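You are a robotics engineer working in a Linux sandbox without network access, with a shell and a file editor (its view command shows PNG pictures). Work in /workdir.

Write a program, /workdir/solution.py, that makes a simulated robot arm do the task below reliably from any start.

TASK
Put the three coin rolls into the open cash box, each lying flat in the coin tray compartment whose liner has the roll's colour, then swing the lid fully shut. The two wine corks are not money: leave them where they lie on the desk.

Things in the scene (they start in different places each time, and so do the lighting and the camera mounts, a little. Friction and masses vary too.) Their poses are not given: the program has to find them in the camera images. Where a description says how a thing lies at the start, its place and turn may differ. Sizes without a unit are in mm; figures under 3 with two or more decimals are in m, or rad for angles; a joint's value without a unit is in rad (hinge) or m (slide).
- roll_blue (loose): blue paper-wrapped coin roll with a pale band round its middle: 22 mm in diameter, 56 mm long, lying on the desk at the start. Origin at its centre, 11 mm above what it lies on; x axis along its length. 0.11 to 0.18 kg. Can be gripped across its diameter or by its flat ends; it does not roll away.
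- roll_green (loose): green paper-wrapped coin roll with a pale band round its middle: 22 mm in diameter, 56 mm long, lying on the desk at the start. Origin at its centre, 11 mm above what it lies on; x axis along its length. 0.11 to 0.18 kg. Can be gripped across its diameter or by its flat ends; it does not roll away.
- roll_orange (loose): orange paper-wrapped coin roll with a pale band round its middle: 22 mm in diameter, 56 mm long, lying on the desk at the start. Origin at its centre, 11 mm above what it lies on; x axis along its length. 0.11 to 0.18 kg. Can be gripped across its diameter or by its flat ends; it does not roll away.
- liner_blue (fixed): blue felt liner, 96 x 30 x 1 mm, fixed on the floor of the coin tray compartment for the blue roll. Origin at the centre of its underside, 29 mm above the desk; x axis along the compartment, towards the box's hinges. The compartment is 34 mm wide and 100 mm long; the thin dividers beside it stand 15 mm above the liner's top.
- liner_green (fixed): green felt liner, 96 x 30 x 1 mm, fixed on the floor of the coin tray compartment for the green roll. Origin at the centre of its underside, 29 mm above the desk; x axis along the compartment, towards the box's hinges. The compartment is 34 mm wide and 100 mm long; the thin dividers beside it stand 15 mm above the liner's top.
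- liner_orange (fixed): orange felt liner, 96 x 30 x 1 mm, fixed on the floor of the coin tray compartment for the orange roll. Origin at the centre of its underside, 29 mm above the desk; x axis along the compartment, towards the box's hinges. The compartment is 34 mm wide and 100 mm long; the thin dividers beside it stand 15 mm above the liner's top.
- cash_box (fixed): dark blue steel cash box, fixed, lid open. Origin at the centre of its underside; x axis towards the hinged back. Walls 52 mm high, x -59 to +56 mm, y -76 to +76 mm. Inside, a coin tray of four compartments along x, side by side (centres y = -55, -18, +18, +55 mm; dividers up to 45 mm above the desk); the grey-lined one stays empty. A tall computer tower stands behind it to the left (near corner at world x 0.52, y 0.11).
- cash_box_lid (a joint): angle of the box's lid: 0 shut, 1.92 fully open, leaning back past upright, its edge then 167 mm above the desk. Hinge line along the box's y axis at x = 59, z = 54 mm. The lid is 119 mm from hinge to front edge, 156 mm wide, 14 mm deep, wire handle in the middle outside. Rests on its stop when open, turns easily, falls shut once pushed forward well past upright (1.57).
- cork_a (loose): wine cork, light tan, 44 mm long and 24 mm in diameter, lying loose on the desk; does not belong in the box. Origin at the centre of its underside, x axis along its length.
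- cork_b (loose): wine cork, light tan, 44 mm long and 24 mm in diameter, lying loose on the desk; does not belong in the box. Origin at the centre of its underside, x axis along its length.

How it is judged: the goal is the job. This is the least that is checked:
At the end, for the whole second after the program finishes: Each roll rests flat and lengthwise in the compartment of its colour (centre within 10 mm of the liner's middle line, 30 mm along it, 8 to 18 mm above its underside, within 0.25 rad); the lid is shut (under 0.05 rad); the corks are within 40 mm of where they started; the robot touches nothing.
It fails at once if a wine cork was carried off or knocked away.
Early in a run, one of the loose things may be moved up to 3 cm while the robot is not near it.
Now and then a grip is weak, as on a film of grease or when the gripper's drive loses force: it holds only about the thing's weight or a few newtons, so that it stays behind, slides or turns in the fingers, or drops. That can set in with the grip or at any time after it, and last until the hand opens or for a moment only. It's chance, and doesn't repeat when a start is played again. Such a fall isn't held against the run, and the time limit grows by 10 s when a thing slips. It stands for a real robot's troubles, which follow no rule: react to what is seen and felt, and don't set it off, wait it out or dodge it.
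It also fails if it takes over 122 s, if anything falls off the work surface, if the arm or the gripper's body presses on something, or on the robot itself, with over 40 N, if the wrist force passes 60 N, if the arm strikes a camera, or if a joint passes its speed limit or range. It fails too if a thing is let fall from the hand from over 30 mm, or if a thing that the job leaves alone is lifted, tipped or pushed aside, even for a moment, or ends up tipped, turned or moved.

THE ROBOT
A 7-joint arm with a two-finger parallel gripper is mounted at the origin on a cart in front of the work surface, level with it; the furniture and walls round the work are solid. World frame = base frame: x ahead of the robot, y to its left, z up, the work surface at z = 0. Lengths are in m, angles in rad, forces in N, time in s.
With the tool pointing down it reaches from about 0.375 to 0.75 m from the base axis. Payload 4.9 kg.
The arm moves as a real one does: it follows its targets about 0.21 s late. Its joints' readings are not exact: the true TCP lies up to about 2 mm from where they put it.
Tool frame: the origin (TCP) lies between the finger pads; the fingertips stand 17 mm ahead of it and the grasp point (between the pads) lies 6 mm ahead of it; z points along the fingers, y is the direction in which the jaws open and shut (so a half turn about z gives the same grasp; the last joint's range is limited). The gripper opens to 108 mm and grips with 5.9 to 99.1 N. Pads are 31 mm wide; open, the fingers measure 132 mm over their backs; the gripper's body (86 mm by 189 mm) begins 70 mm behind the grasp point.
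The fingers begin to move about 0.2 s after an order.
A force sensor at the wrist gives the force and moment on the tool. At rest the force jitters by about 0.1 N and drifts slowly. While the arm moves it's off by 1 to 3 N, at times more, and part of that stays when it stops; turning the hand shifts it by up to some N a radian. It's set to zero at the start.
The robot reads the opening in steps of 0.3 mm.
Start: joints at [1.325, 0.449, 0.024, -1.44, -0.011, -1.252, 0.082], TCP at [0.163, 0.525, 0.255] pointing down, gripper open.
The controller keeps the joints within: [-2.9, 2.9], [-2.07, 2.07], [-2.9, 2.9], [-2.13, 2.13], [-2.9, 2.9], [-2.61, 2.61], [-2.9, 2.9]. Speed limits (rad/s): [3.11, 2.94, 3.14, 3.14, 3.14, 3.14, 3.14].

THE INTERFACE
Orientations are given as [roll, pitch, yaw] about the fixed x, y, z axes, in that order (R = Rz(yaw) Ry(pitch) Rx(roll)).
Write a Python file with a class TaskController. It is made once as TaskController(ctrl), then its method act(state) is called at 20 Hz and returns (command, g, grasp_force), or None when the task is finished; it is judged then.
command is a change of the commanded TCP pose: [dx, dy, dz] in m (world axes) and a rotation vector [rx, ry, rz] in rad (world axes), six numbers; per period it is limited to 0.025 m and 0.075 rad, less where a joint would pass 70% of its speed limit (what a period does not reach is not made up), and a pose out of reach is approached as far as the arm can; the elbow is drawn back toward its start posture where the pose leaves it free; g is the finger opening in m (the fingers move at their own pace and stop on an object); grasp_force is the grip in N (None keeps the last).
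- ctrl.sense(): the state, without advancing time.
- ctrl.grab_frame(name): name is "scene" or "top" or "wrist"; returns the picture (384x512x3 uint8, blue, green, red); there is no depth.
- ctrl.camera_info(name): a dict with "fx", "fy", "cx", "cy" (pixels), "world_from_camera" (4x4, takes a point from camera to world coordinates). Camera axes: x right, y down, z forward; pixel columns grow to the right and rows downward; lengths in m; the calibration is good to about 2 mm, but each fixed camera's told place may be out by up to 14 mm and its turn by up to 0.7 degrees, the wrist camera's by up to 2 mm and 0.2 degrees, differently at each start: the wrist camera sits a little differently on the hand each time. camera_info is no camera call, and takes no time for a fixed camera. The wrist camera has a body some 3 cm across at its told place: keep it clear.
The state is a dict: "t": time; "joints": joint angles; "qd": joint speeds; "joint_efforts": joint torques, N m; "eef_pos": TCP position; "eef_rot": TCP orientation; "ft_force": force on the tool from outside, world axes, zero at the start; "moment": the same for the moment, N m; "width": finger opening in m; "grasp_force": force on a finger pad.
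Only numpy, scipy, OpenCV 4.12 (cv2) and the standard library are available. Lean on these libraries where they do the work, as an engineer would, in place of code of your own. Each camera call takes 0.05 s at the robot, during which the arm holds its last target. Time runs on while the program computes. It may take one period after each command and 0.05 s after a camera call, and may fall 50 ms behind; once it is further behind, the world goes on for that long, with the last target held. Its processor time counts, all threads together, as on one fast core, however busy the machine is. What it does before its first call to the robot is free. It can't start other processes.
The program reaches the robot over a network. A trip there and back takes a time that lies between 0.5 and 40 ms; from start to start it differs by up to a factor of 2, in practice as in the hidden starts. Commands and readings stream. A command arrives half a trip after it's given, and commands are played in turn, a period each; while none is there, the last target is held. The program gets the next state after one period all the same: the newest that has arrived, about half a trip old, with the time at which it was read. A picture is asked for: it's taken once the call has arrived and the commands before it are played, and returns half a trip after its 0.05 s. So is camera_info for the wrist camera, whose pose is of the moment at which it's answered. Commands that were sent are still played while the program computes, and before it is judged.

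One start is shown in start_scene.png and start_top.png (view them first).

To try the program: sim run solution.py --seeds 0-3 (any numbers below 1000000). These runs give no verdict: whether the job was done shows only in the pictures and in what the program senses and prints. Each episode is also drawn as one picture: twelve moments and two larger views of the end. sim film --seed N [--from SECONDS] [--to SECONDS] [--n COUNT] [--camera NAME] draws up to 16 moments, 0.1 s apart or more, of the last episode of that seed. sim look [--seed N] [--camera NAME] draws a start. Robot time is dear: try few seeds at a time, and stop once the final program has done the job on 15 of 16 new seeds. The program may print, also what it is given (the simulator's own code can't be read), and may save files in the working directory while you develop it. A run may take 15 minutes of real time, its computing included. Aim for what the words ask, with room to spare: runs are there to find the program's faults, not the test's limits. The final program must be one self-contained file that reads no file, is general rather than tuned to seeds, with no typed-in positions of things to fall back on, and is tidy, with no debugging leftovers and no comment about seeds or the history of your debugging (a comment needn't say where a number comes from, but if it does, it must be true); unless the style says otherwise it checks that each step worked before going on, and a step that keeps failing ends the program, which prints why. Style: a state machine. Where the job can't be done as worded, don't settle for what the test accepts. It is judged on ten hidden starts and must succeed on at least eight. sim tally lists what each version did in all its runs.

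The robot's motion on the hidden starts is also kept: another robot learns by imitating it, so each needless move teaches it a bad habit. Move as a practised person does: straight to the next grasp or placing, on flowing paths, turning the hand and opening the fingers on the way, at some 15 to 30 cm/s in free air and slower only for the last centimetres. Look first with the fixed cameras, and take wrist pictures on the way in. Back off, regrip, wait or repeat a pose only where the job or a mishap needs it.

View /workdir/start_scene.png

View /workdir/start_top.png

```bash
cd /workdir; ls -la; sim --help; sim run --help; sim look --help; sim film --help; nproc
```

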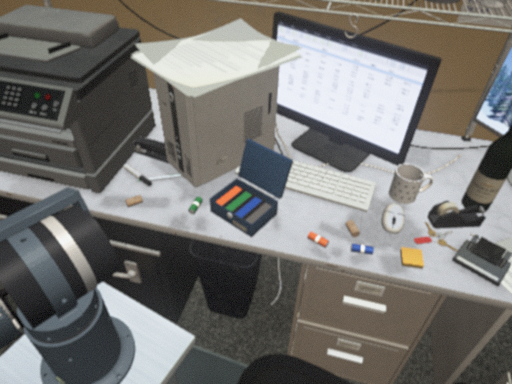

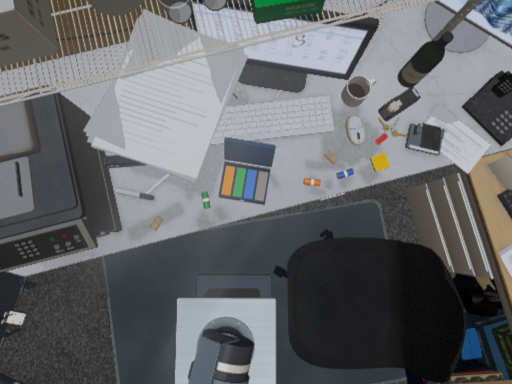

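```text
total 644
drwxr-xr-x  3 agent agent   4096 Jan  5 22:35 .
drwxr-xr-x 23 root  root    4096 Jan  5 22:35 ..
drwxr-xr-x  2 agent agent   4096 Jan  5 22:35 pics
-rw-r--r--  1 agent agent 346278 Jan  1  1970 start_scene.png
-rw-r--r--  1 agent agent 296022 Jan  1  1970 start_top.png
usage: sim [-h] {run,look,film,tally} ...

positional arguments:
  {run,look,film,tally}

options:
  -h, --help            show this help message and exit
usage: sim run [-h] [--seeds SEEDS] [--film] program

positional arguments:
  program

options:
  -h, --help     show this help message and exit
  --seeds SEEDS
  --film
usage: sim look [-h] [--seed SEED] [--camera CAMERA]

options:
  -h, --help       show this help message and exit
  --seed SEED
  --camera CAMERA
usage: sim film [-h] [--seed SEED] [--from START] [--to STOP] [--n N]
                [--camera CAMERA]

options:
  -h, --help       show this help message and exit
  --seed SEED
  --from START
  --to STOP
  --n N
  --camera CAMERA
4
```

```bash
cd /workdir; for s in 0 1 2 3 4 5; do sim look --seed $s --camera top; done; sim look --seed 0 --camera wrist; sim look --seed 0; ls pics; python3 -c "import cv2,scipy;print(cv2.__version__, scipy.__version__)"; sim tally
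```

```text
picture: /workdir/pics/look_1.png
picture: /workdir/pics/look_2.png
picture: /workdir/pics/look_3.png
picture: /workdir/pics/look_4.png
picture: /workdir/pics/look_5.png
picture: /workdir/pics/look_6.png
picture: /workdir/pics/look_7.png
picture: /workdir/pics/look_8.png
look_1.png
look_2.png
look_3.png
look_4.png
look_5.png
look_6.png
look_7.png
look_8.png
4.12.0 1.16.1
no runs yet
```

```bash
cd /workdir; python3 -c "
import cv2,numpy as np
ims=[cv2.imread(f'pics/look_{i}.png') for i in range(1,9)]
print([i.shape for i in ims])
s=ims[0].shape[1]/512
c=[cv2.resize(i[int(90*s):int(270*s),int(110*s):int(410*s)],(900,540),interpolation=cv2.INTER_CUBIC) for i in ims[:6]]
cv2.imwrite('m.png',np.vstack([np.hstack(c[i:i+2]) for i in (0,2,4)]))
"
```

View /workdir/m.png

View /workdir/pics/look_7.png

```text
[(384, 512, 3), (384, 512, 3), (384, 512, 3), (384, 512, 3), (384, 512, 3), (384, 512, 3), (384, 512, 3), (384, 512, 3)]
```

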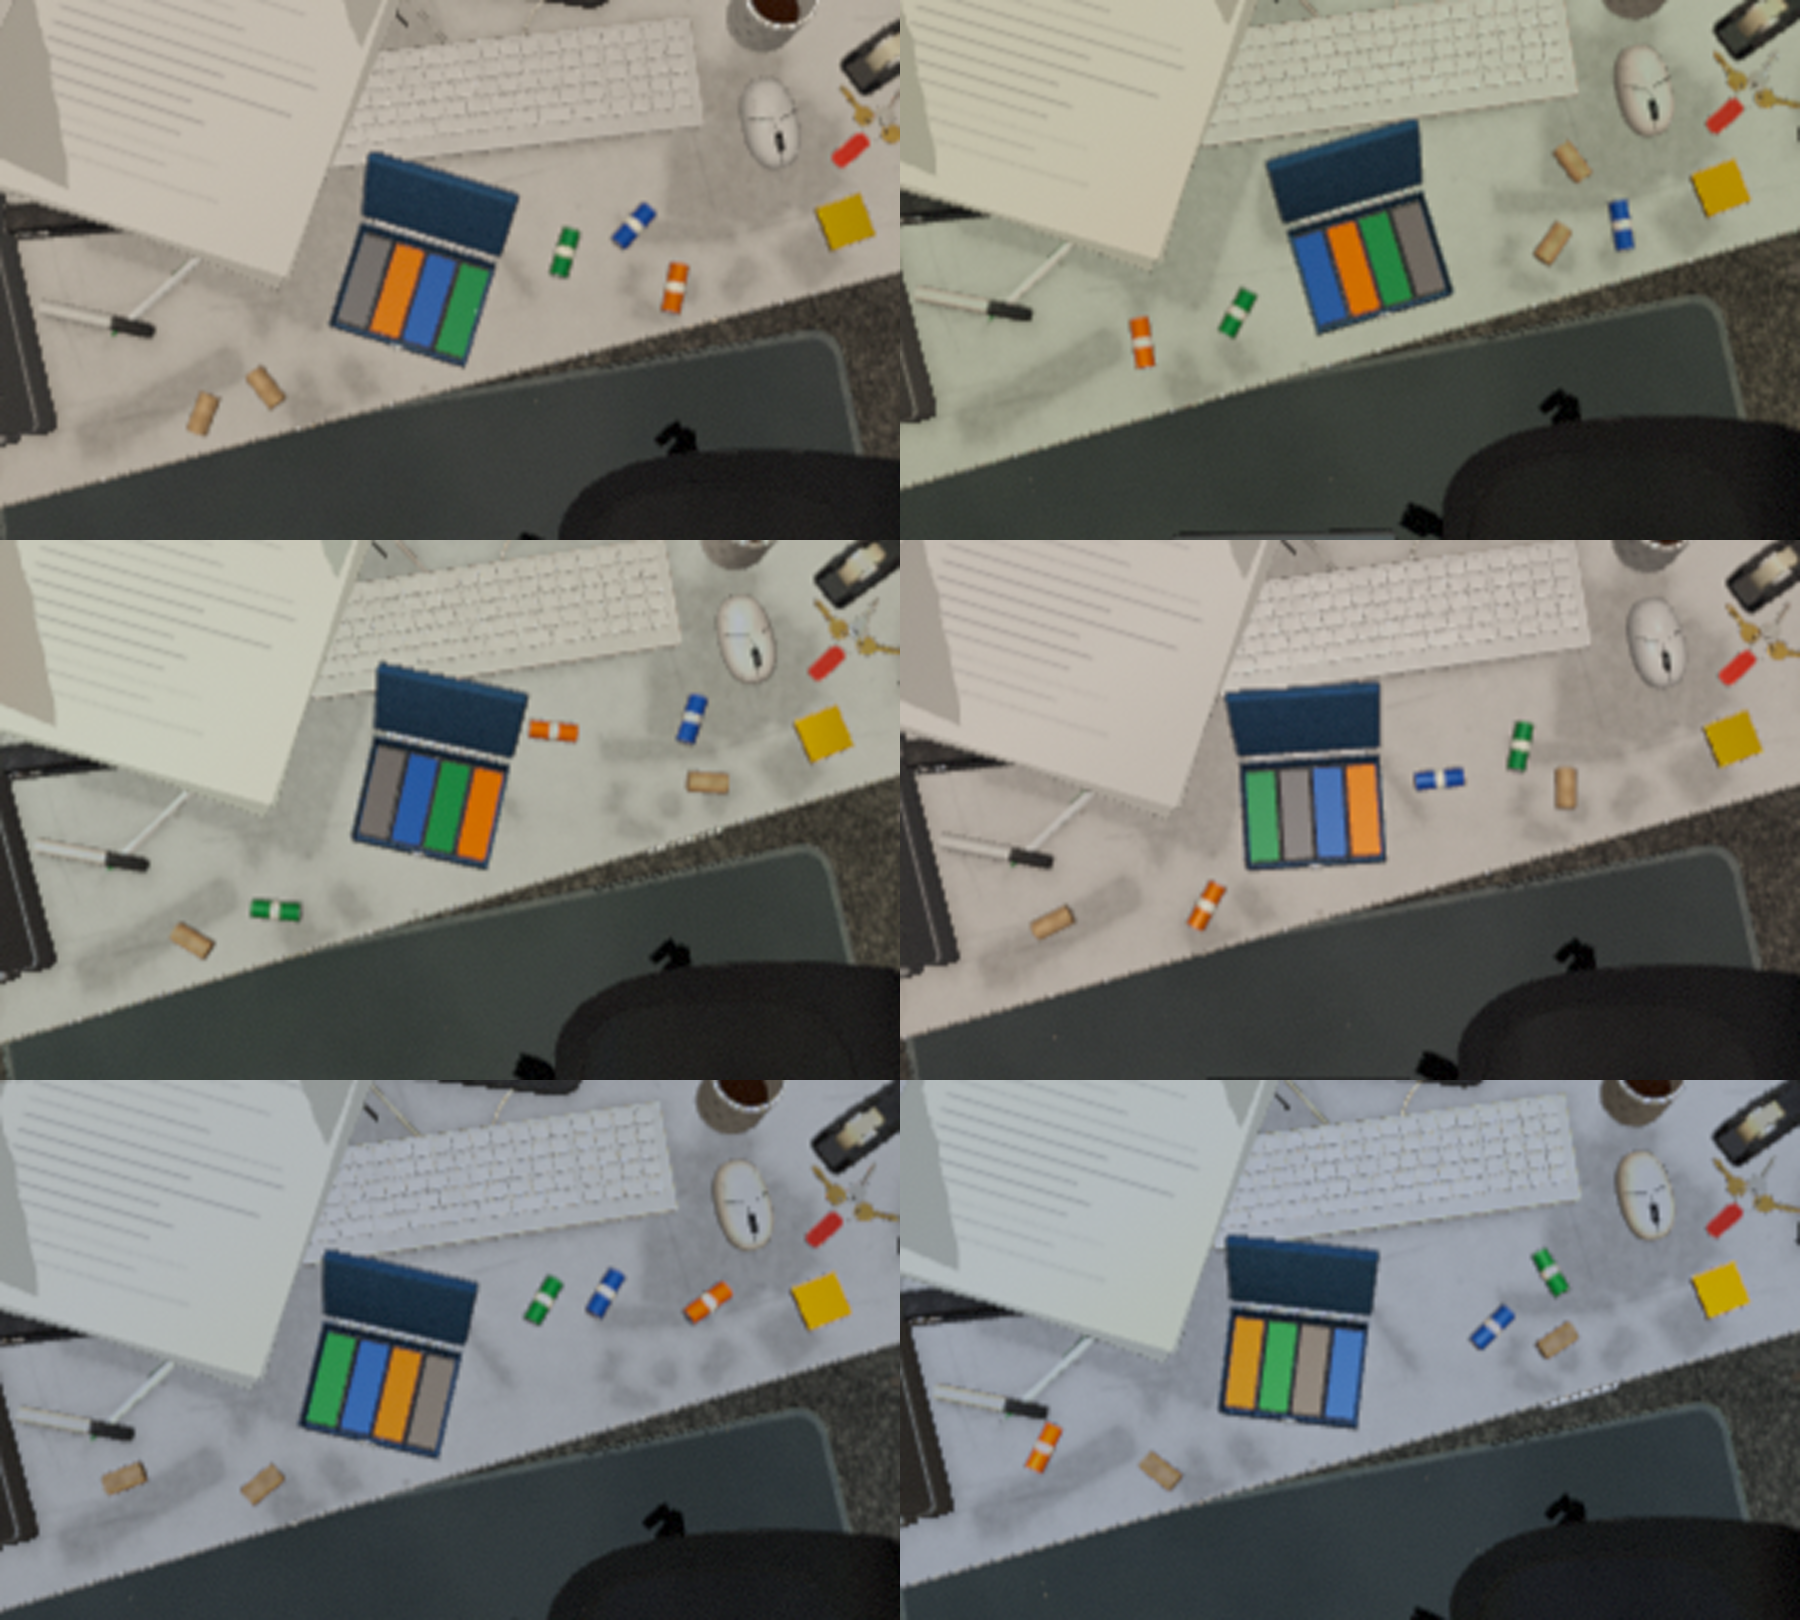

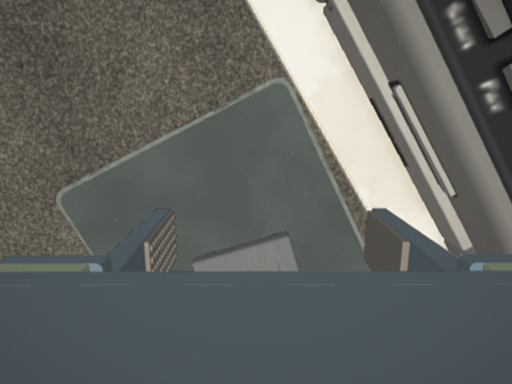

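```bash
cd /workdir; mkdir -p d; cat > probe.py <<'E'
import numpy as np, cv2, pickle, time, os
np.set_printoptions(precision=4,suppress=True)
class TaskController:
    def __init__(s,ctrl):
        s.c=ctrl
    def act(s,st):
        d={'st':st}
        for n in ('scene','top','wrist'):
            d[n]=(s.c.grab_frame(n),s.c.camera_info(n)); print(n,d[n][1])
        print(st)
        pickle.dump(d,open('d/p_%d.pkl'%int(d['top'][0].sum()%100000),'wb'))
        return None
E
sim run probe.py --seeds 0-3; ls -lat d
```

```text
seed 0: ran (1.47 s)
  peaks (forces smoothed over 0.04 s; joint_speed as a share of its limit): {'wrist_N': 0.04, 'joint_speed': 0.0}
  printed:
    scene {'fx': 401.4410800797585, 'fy': 401.4410800797585, 'cx': 251.64733849805404, 'cy': 196.0111534721763, 'world_from_camera': array([[ 0.4617, -0.6181,  0.6362, -0.1786],
           [-0.8865, -0.2964,  0.3553, -0.4755],
           [-0.031 , -0.7281, -0.6848,  0.7857],
           [ 0.    ,  0.    ,  0.    ,  1.    ]])}
    top {'fx': 418.7064510865032, 'fy': 418.7064510865032, 'cx': 256.61055351009486, 'cy': 185.8015764970515, 'world_from_camera': array([[-0.003 , -0.9935,  0.1137,  0.3746],
           [-1.    ,  0.0029, -0.0016, -0.0651],
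           [ 0.0012, -0.1137, -0.9935,  1.3724],
           [ 0.    ,  0.    ,  0.    ,  1.    ]])}
    wrist {'fx': 349.1735521025249, 'fy': 349.1735521025249, 'cx': 253.47609971616376, 'cy': 188.70474046867727, 'world_from_camera': array([[ 0.9549, -0.2889, -0.0683,  0.1749],
           [-0.2969, -0.9301, -0.2165,  0.5948],
           [-0.001 ,  0.227 , -0.9739,  0.4282],
           [ 0.    ,  0.    ,  0.    ,  1.    ]])}
    {'t': 0.0, 'joints': array([ 1.3252,  0.4493,  0.0244, -1.4402, -0.0111, -1.2524,  0.0816]), 'qd': array([-0.0031, -0.0014, -0.0024, -0.0002,  0.0012,  0.0047,  0.0006]), 'joint_efforts': array([ -0.0165, -44.0799,  -2.0468,  16.5159,  -0.8503,   0.0196,
             0.0154]), 'eef_pos': array([0.1634, 0.5251, 0.2554]), 'eef_rot': array([-3.1415,  0.0002,  1.269 ]), 'ft_force': array([0., 0., 0.]), 'moment': array([-0.0036, -0.0023, -0.0054]), 'grasp_force': 0.0, 'width': 0.107514}
seed 1: ran (1.47 s)
  peaks (forces smoothed over 0.04 s; joint_speed as a share of its limit): {'wrist_N': 0.04, 'joint_speed': 0.0}
  printed:
    scene {'fx': 401.4410800797585, 'fy': 401.4410800797585, 'cx': 251.64733849805404, 'cy': 196.0111534721763, 'world_from_camera': array([[ 0.4808, -0.5936,  0.6454, -0.159 ],
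           [-0.8768, -0.3202,  0.3587, -0.4547],
           [-0.0062, -0.7383, -0.6744,  0.7808],
           [ 0.    ,  0.    ,  0.    ,  1.    ]])}
    top {'fx': 418.7064510865032, 'fy': 418.7064510865032, 'cx': 256.61055351009486, 'cy': 185.8015764970515, 'world_from_camera': array([[-0.019 , -0.9958,  0.0899,  0.3645],
           [-0.9998,  0.0189, -0.0013, -0.0728],
           [-0.0004, -0.0899, -0.996 ,  1.3616],
           [ 0.    ,  0.    ,  0.    ,  1.    ]])}
    wrist {'fx': 349.1735521025249, 'fy': 349.1735521025249, 'cx': 253.47609971616376, 'cy': 188.70474046867727, 'world_from_camera': array([[ 0.9549, -0.2889, -0.0683,  0.1749],
           [-0.2969, -0.9301, -0.2165,  0.5948],
           [-0.001 ,  0.227 , -0.9739,  0.4282],
           [ 0.    ,  0.    ,  0.    ,  1.    ]])}
    {'t': 0.0, 'joints': array([ 1.3252,  0.4493,  0.0244, -1.4403, -0.011 , -1.2523,  0.0816]), 'qd': array([-0.0027, -0.0003,  0.0035,  0.0025,  0.0016,  0.0024,  0.0015]), 'joint_efforts': array([ -0.0142, -44.0633,  -2.0388,  16.5357,  -0.8355,   0.026 ,
             0.0151]), 'eef_pos': array([0.1634, 0.5251, 0.2554]), 'eef_rot': array([-3.1415,  0.0002,  1.269 ]), 'ft_force': array([0., 0., 0.]), 'moment': array([ 0.0053, -0.0122,  0.0036]), 'grasp_force': 0.0, 'width': 0.107514}
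seed 2: ran (1.47 s)
  peaks (forces smoothed over 0.04 s; joint_speed as a share of its limit): {'wrist_N': 0.04, 'joint_speed': 0.0}
  printed:
    scene {'fx': 401.4410800797585, 'fy': 401.4410800797585, 'cx': 251.64733849805404, 'cy': 196.0111534721763, 'world_from_camera': array([[ 0.4808, -0.5999,  0.6395, -0.1858],
           [-0.8768, -0.3254,  0.354 , -0.4693],
           [-0.0043, -0.731 , -0.6824,  0.7864],
           [ 0.    ,  0.    ,  0.    ,  1.    ]])}
    top {'fx': 418.7064510865032, 'fy': 418.7064510865032, 'cx': 256.61055351009486, 'cy': 185.8015764970515, 'world_from_camera': array([[-0.0305, -0.993 ,  0.1142,  0.3578],
           [-0.9995,  0.0313,  0.0048, -0.0841],
           [-0.0083, -0.114 , -0.9934,  1.3994],
           [ 0.    ,  0.    ,  0.    ,  1.    ]])}
    wrist {'fx': 349.1735521025249, 'fy': 349.1735521025249, 'cx': 253.47609971616376, 'cy': 188.70474046867727, 'world_from_camera': array([[ 0.9549, -0.2889, -0.0683,  0.1749],
           [-0.2969, -0.9301, -0.2165,  0.5948],
           [-0.001 ,  0.227 , -0.9739,  0.4282],
           [ 0.    ,  0.    ,  0.    ,  1.    ]])}
    {'t': 0.0, 'joints': array([ 1.3252,  0.4493,  0.0244, -1.4402, -0.0111, -1.2523,  0.0816]), 'qd': array([ 0.0019,  0.001 ,  0.002 , -0.0024,  0.0012,  0.0008,  0.0005]), 'joint_efforts': array([ -0.0168, -44.0786,  -2.0636,  16.5157,  -0.8458,   0.0207,
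            -0.0026]), 'eef_pos': array([0.1634, 0.5251, 0.2554]), 'eef_rot': array([-3.1415,  0.0002,  1.269 ]), 'ft_force': array([0., 0., 0.]), 'moment': array([ 0.0013,  0.007 , -0.0038]), 'grasp_force': 0.0, 'width': 0.107514}
seed 3: ran (1.47 s)
  peaks (forces smoothed over 0.04 s; joint_speed as a share of its limit): {'wrist_N': 0.04, 'joint_speed': 0.0}
  printed:
    scene {'fx': 401.4410800797585, 'fy': 401.4410800797585, 'cx': 251.64733849805404, 'cy': 196.0111534721763, 'world_from_camera': array([[ 0.5167, -0.5731,  0.6361, -0.1737],
           [-0.8559, -0.3658,  0.3656, -0.4558],
           [ 0.0232, -0.7333, -0.6795,  0.7913],
           [ 0.    ,  0.    ,  0.    ,  1.    ]])}
    top {'fx': 418.7064510865032, 'fy': 418.7064510865032, 'cx': 256.61055351009486, 'cy': 185.8015764970515, 'world_from_camera': array([[-0.0122, -0.9952,  0.0972,  0.3721],
           [-0.9999,  0.012 , -0.0018, -0.0841],
           [ 0.0006, -0.0972, -0.9953,  1.3926],
           [ 0.    ,  0.    ,  0.    ,  1.    ]])}
    wrist {'fx': 349.1735521025249, 'fy': 349.1735521025249, 'cx': 253.47609971616376, 'cy': 188.70474046867727, 'world_from_camera': array([[ 0.9549, -0.2889, -0.0683,  0.1749],
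           [-0.2969, -0.9301, -0.2165,  0.5948],
           [-0.001 ,  0.227 , -0.9739,  0.4282],
           [ 0.    ,  0.    ,  0.    ,  1.    ]])}
    {'t': 0.0, 'joints': array([ 1.3252,  0.4493,  0.0243, -1.4402, -0.011 , -1.2523,  0.0816]), 'qd': array([ 0.0003,  0.0016, -0.0005, -0.0017, -0.0003, -0.0018,  0.0001]), 'joint_efforts': array([  0.0001, -44.0715,  -2.0549,  16.5006,  -0.8462,   0.0304,
             0.0186]), 'eef_pos': array([0.1634, 0.5251, 0.2554]), 'eef_rot': array([-3.1415,  0.0002,  1.269 ]), 'ft_force': array([0., 0., 0.]), 'moment': array([-0.0036, -0.0049, -0.0076]), 'grasp_force': 0.0, 'width': 0.107514}
4 run
total 6936
-rw-r--r-- 1 agent agent 1771068 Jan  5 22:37 p_28098.pkl
drwxr-xr-x 2 agent agent    4096 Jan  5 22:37 .
-rw-r--r-- 1 agent agent 1771068 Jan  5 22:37 p_72183.pkl
-rw-r--r-- 1 agent agent 1771068 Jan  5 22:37 p_80094.pkl
-rw-r--r-- 1 agent agent 1771068 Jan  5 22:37 p_68829.pkl
drwxr-xr-x 4 agent agent    4096 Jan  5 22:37 ..
```

```bash
cd /workdir; cat > u.py <<'E'
import pickle,glob,cv2,numpy as np
np.set_printoptions(precision=4,suppress=True)
D={}
for f in glob.glob('d/p_*.pkl'):
    d=pickle.load(open(f,'rb')); x=d['top'][1]['world_from_camera'][0,3]
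    D[int(np.argmin(abs(np.array([.3746,.3645,.3578,.3721])-x)))]=d
def proj(ci,P):
    T=np.linalg.inv(ci['world_from_camera']); Q=np.asarray(P)@T[:3,:3].T+T[:3,3]
    return np.stack([Q[...,0]/Q[...,2]*ci['fx']+ci['cx'],Q[...,1]/Q[...,2]*ci['fy']+ci['cy']],-1)
def ray(ci,uv):
    T=ci['world_from_camera']; d=T[:3,:3]@np.array([(uv[0]-ci['cx'])/ci['fx'],(uv[1]-ci['cy'])/ci['fy'],1]); return T[:3,3],d/np.linalg.norm(d)
def bp(ci,uv,z):
    o,d=ray(ci,uv); return o+d*(z-o[2])/d[2]
def tri(*rs):
    A=0;b=0
    for o,d in rs:
        M=np.eye(3)-np.outer(d,d);A=A+M;b=b+M@o
    p=np.linalg.solve(A,b); return p,[round(np.linalg.norm(np.cross(p-o,d)),4) for o,d in rs]
E
python3 -c "
from u import *
d=D[0]
cv2.imwrite('a.png',cv2.resize(d['scene'][0],None,fx=3,fy=3,interpolation=cv2.INTER_CUBIC))
cv2.imwrite('b.png',cv2.resize(d['top'][0],None,fx=3,fy=3,interpolation=cv2.INTER_CUBIC))
"; ls pics
```

View /workdir/a.png

View /workdir/b.png

```text
look_1.png
look_2.png
look_3.png
look_4.png
look_5.png
look_6.png
look_7.png
look_8.png
```

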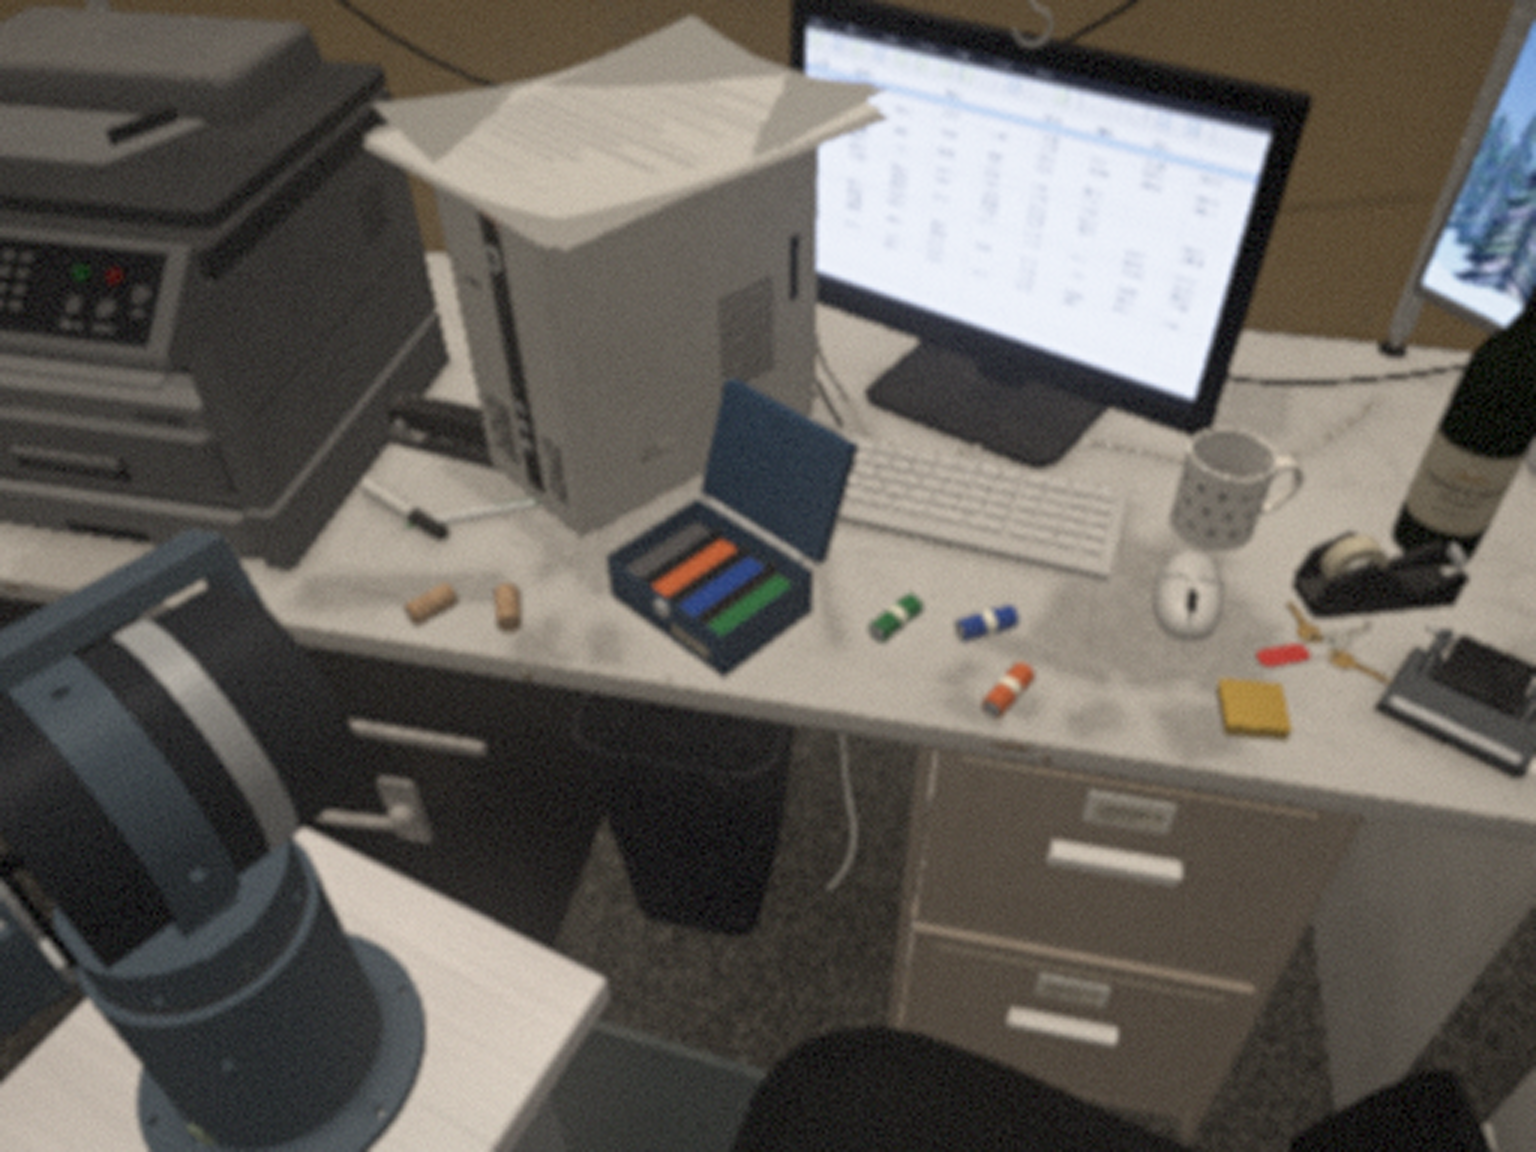

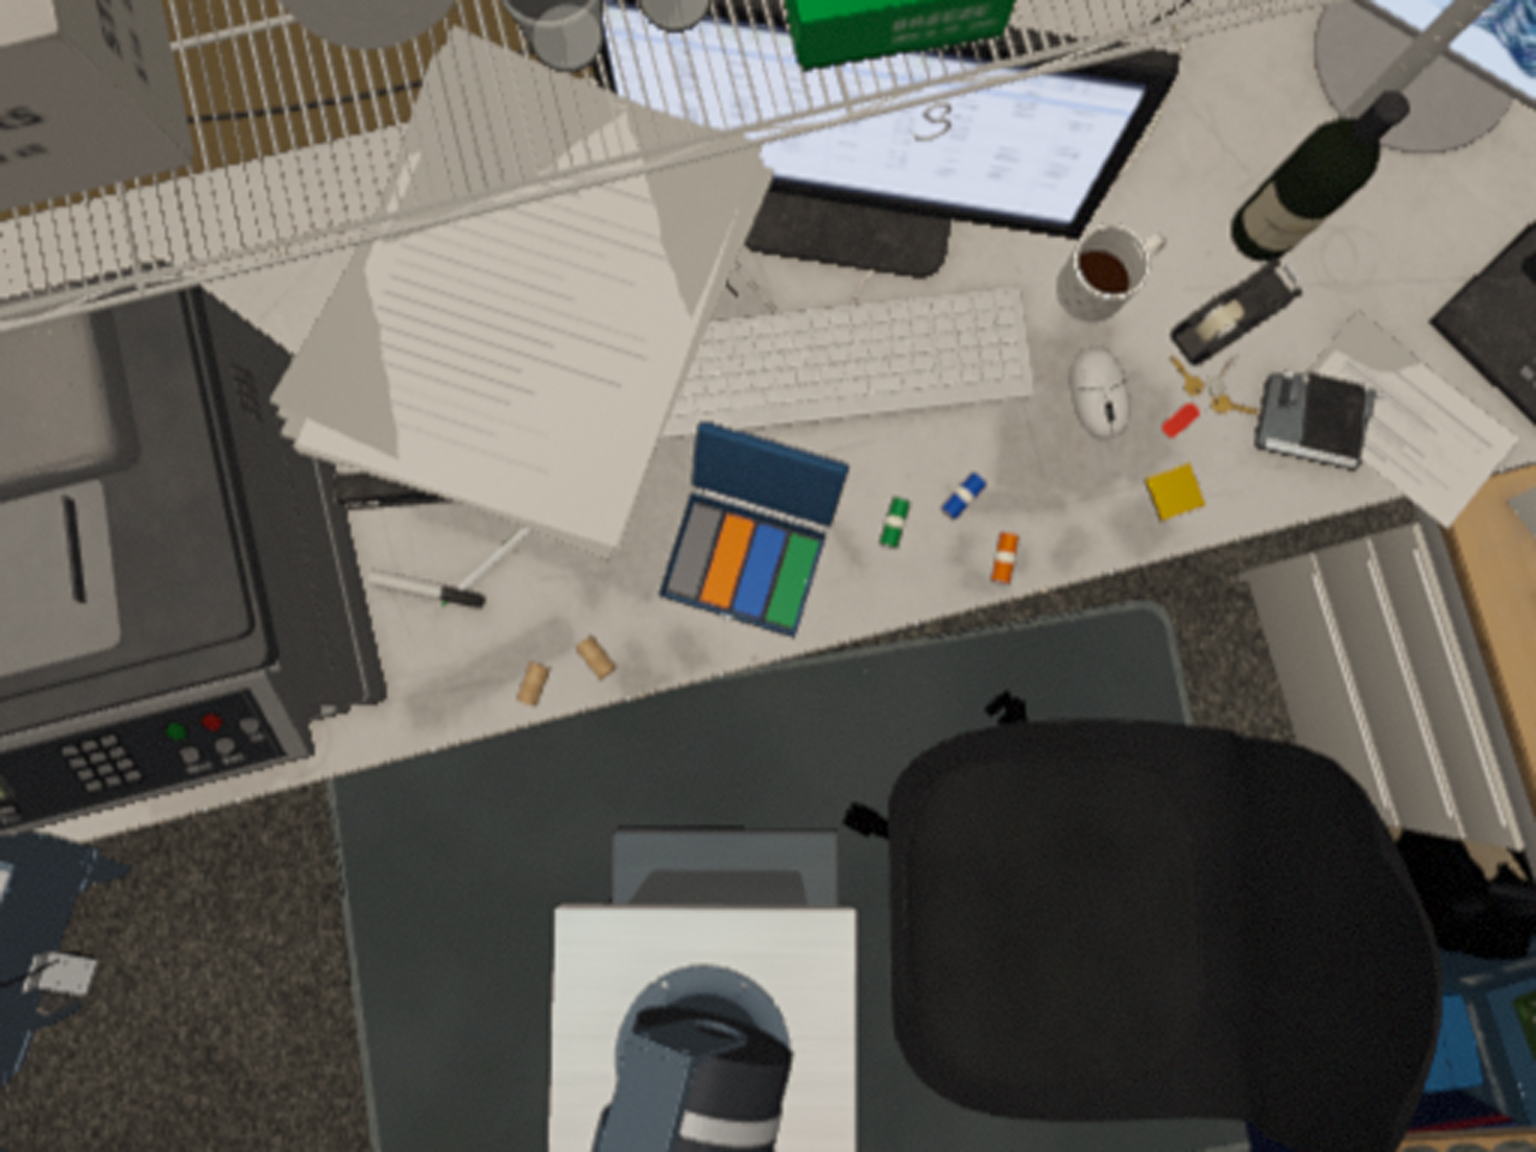

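```bash
cd /workdir; python3 -c "
from u import *
d=D[0];S=d['scene'][1];T=d['top'][1]
f=lambda p:(np.array(p)-1)/3
for n,a,b in [('paper near',(562,247),(610,553)),('paper left',(368,143),(297,447)),('paper right',(884,117),(771,172)),('lidL',(730,380),(700,424)),('lidR',(856,447),(848,465)),('boxFR',(724,640),(795,634)),('green',(896,617),(895,522)),('orange',(1008,688),(1005,557)),('printer bot',(290,568),(385,697)),('printer top',(215,215),(272,660)),('mon',(1308,97),(1180,55)),('pen',(443,533),(484,600)),('kb',(1108,570),(1031,393)),('hook',(1030,40),(930,138))]:
    print(n,*tri(ray(S,f(a)),ray(T,f(b))))
for n,a in [('tower near',(583,533)),('tower left',(492,462)),('tower r',(700,478)),('pr',(290,568)),('pr2',(447,365))]: print(n,bp(S,f(a),0))
for n,a in [('edge',(330,775)),('edge',(1400,500)),('kb',(665,435)),('kb',(1031,395)),('pen',(372,580)),('pen2',(462,585)),('pen2',(527,530)),('mouse',(1100,395)),('postit',(1175,492)),('cork',(533,682)),('base',(703,1050))]: print(n,bp(T,f(a),0))
"; for s in 6 7 8 9 10 11 12 13 14 15 16 17; do sim look --seed $s --camera top; done >/dev/null;  python3 -c "
import cv2,numpy as np
ims=[cv2.imread(f'pics/look_{i}.png') for i in range(9,21)]
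c=[cv2.resize(i[100:270,110:410],None,fx=2,fy=2,interpolation=cv2.INTER_CUBIC) for i in ims]
cv2.imwrite('m.png',np.vstack([np.hstack(c[i:i+3]) for i in (0,3,6,9)]))
"
```

View /workdir/m.png

```text
paper near [0.4981 0.0626 0.3506] [np.float64(0.003), np.float64(0.003)]
paper left [0.5844 0.3235 0.3543] [np.float64(0.0003), np.float64(0.0003)]
paper right [ 0.8215 -0.0683  0.3513] [np.float64(0.0005), np.float64(0.0005)]
lidL [0.6465 0.0028 0.1587] [np.float64(0.0006), np.float64(0.0006)]
lidR [ 0.6063 -0.1432  0.1542] [np.float64(0.0001), np.float64(0.0001)]
boxFR [ 0.4464 -0.0926  0.0385] [np.float64(0.0), np.float64(0.0)]
green [ 0.571  -0.2037  0.0035] [np.float64(0.0004), np.float64(0.0004)]
orange [ 0.532  -0.3241  0.0033] [np.float64(0.0002), np.float64(0.0002)]
printer bot [0.3784 0.3538 0.0042] [np.float64(0.0042), np.float64(0.0042)]
printer top [0.411  0.3315 0.3627] [np.float64(0.0024), np.float64(0.0024)]
mon [ 0.9043 -0.4061  0.3903] [np.float64(0.0005), np.float64(0.0005)]
pen [0.4838 0.2481 0.0067] [np.float64(0.0034), np.float64(0.0034)]
kb [ 0.7164 -0.3588  0.003 ] [np.float64(0.0011), np.float64(0.0011)]
hook [ 0.8125 -0.1937  0.4362] [np.float64(0.0021), np.float64(0.0021)]
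tower near [0.5491 0.1279 0.    ]
tower left [0.6059 0.2837 0.    ]
tower r [0.678  0.0649 0.    ]
pr [0.379  0.3619 0.    ]
pr2 [0.7398 0.4503 0.    ]
edge [0.298  0.4086 0.    ]
edge [ 0.5946 -0.7635  0.    ]
kb [0.6701 0.05   0.    ]
kb [ 0.7144 -0.3583  0.    ]
pen [ 0.509   0.3704 -0.    ]
pen2 [0.5032 0.2715 0.    ]
pen2 [0.5639 0.2014 0.    ]
mouse [ 0.7142 -0.4354  0.    ]
postit [ 0.6043 -0.5149  0.    ]
cork [0.3971 0.1917 0.    ]
base [0.011  0.0057 0.    ]
```

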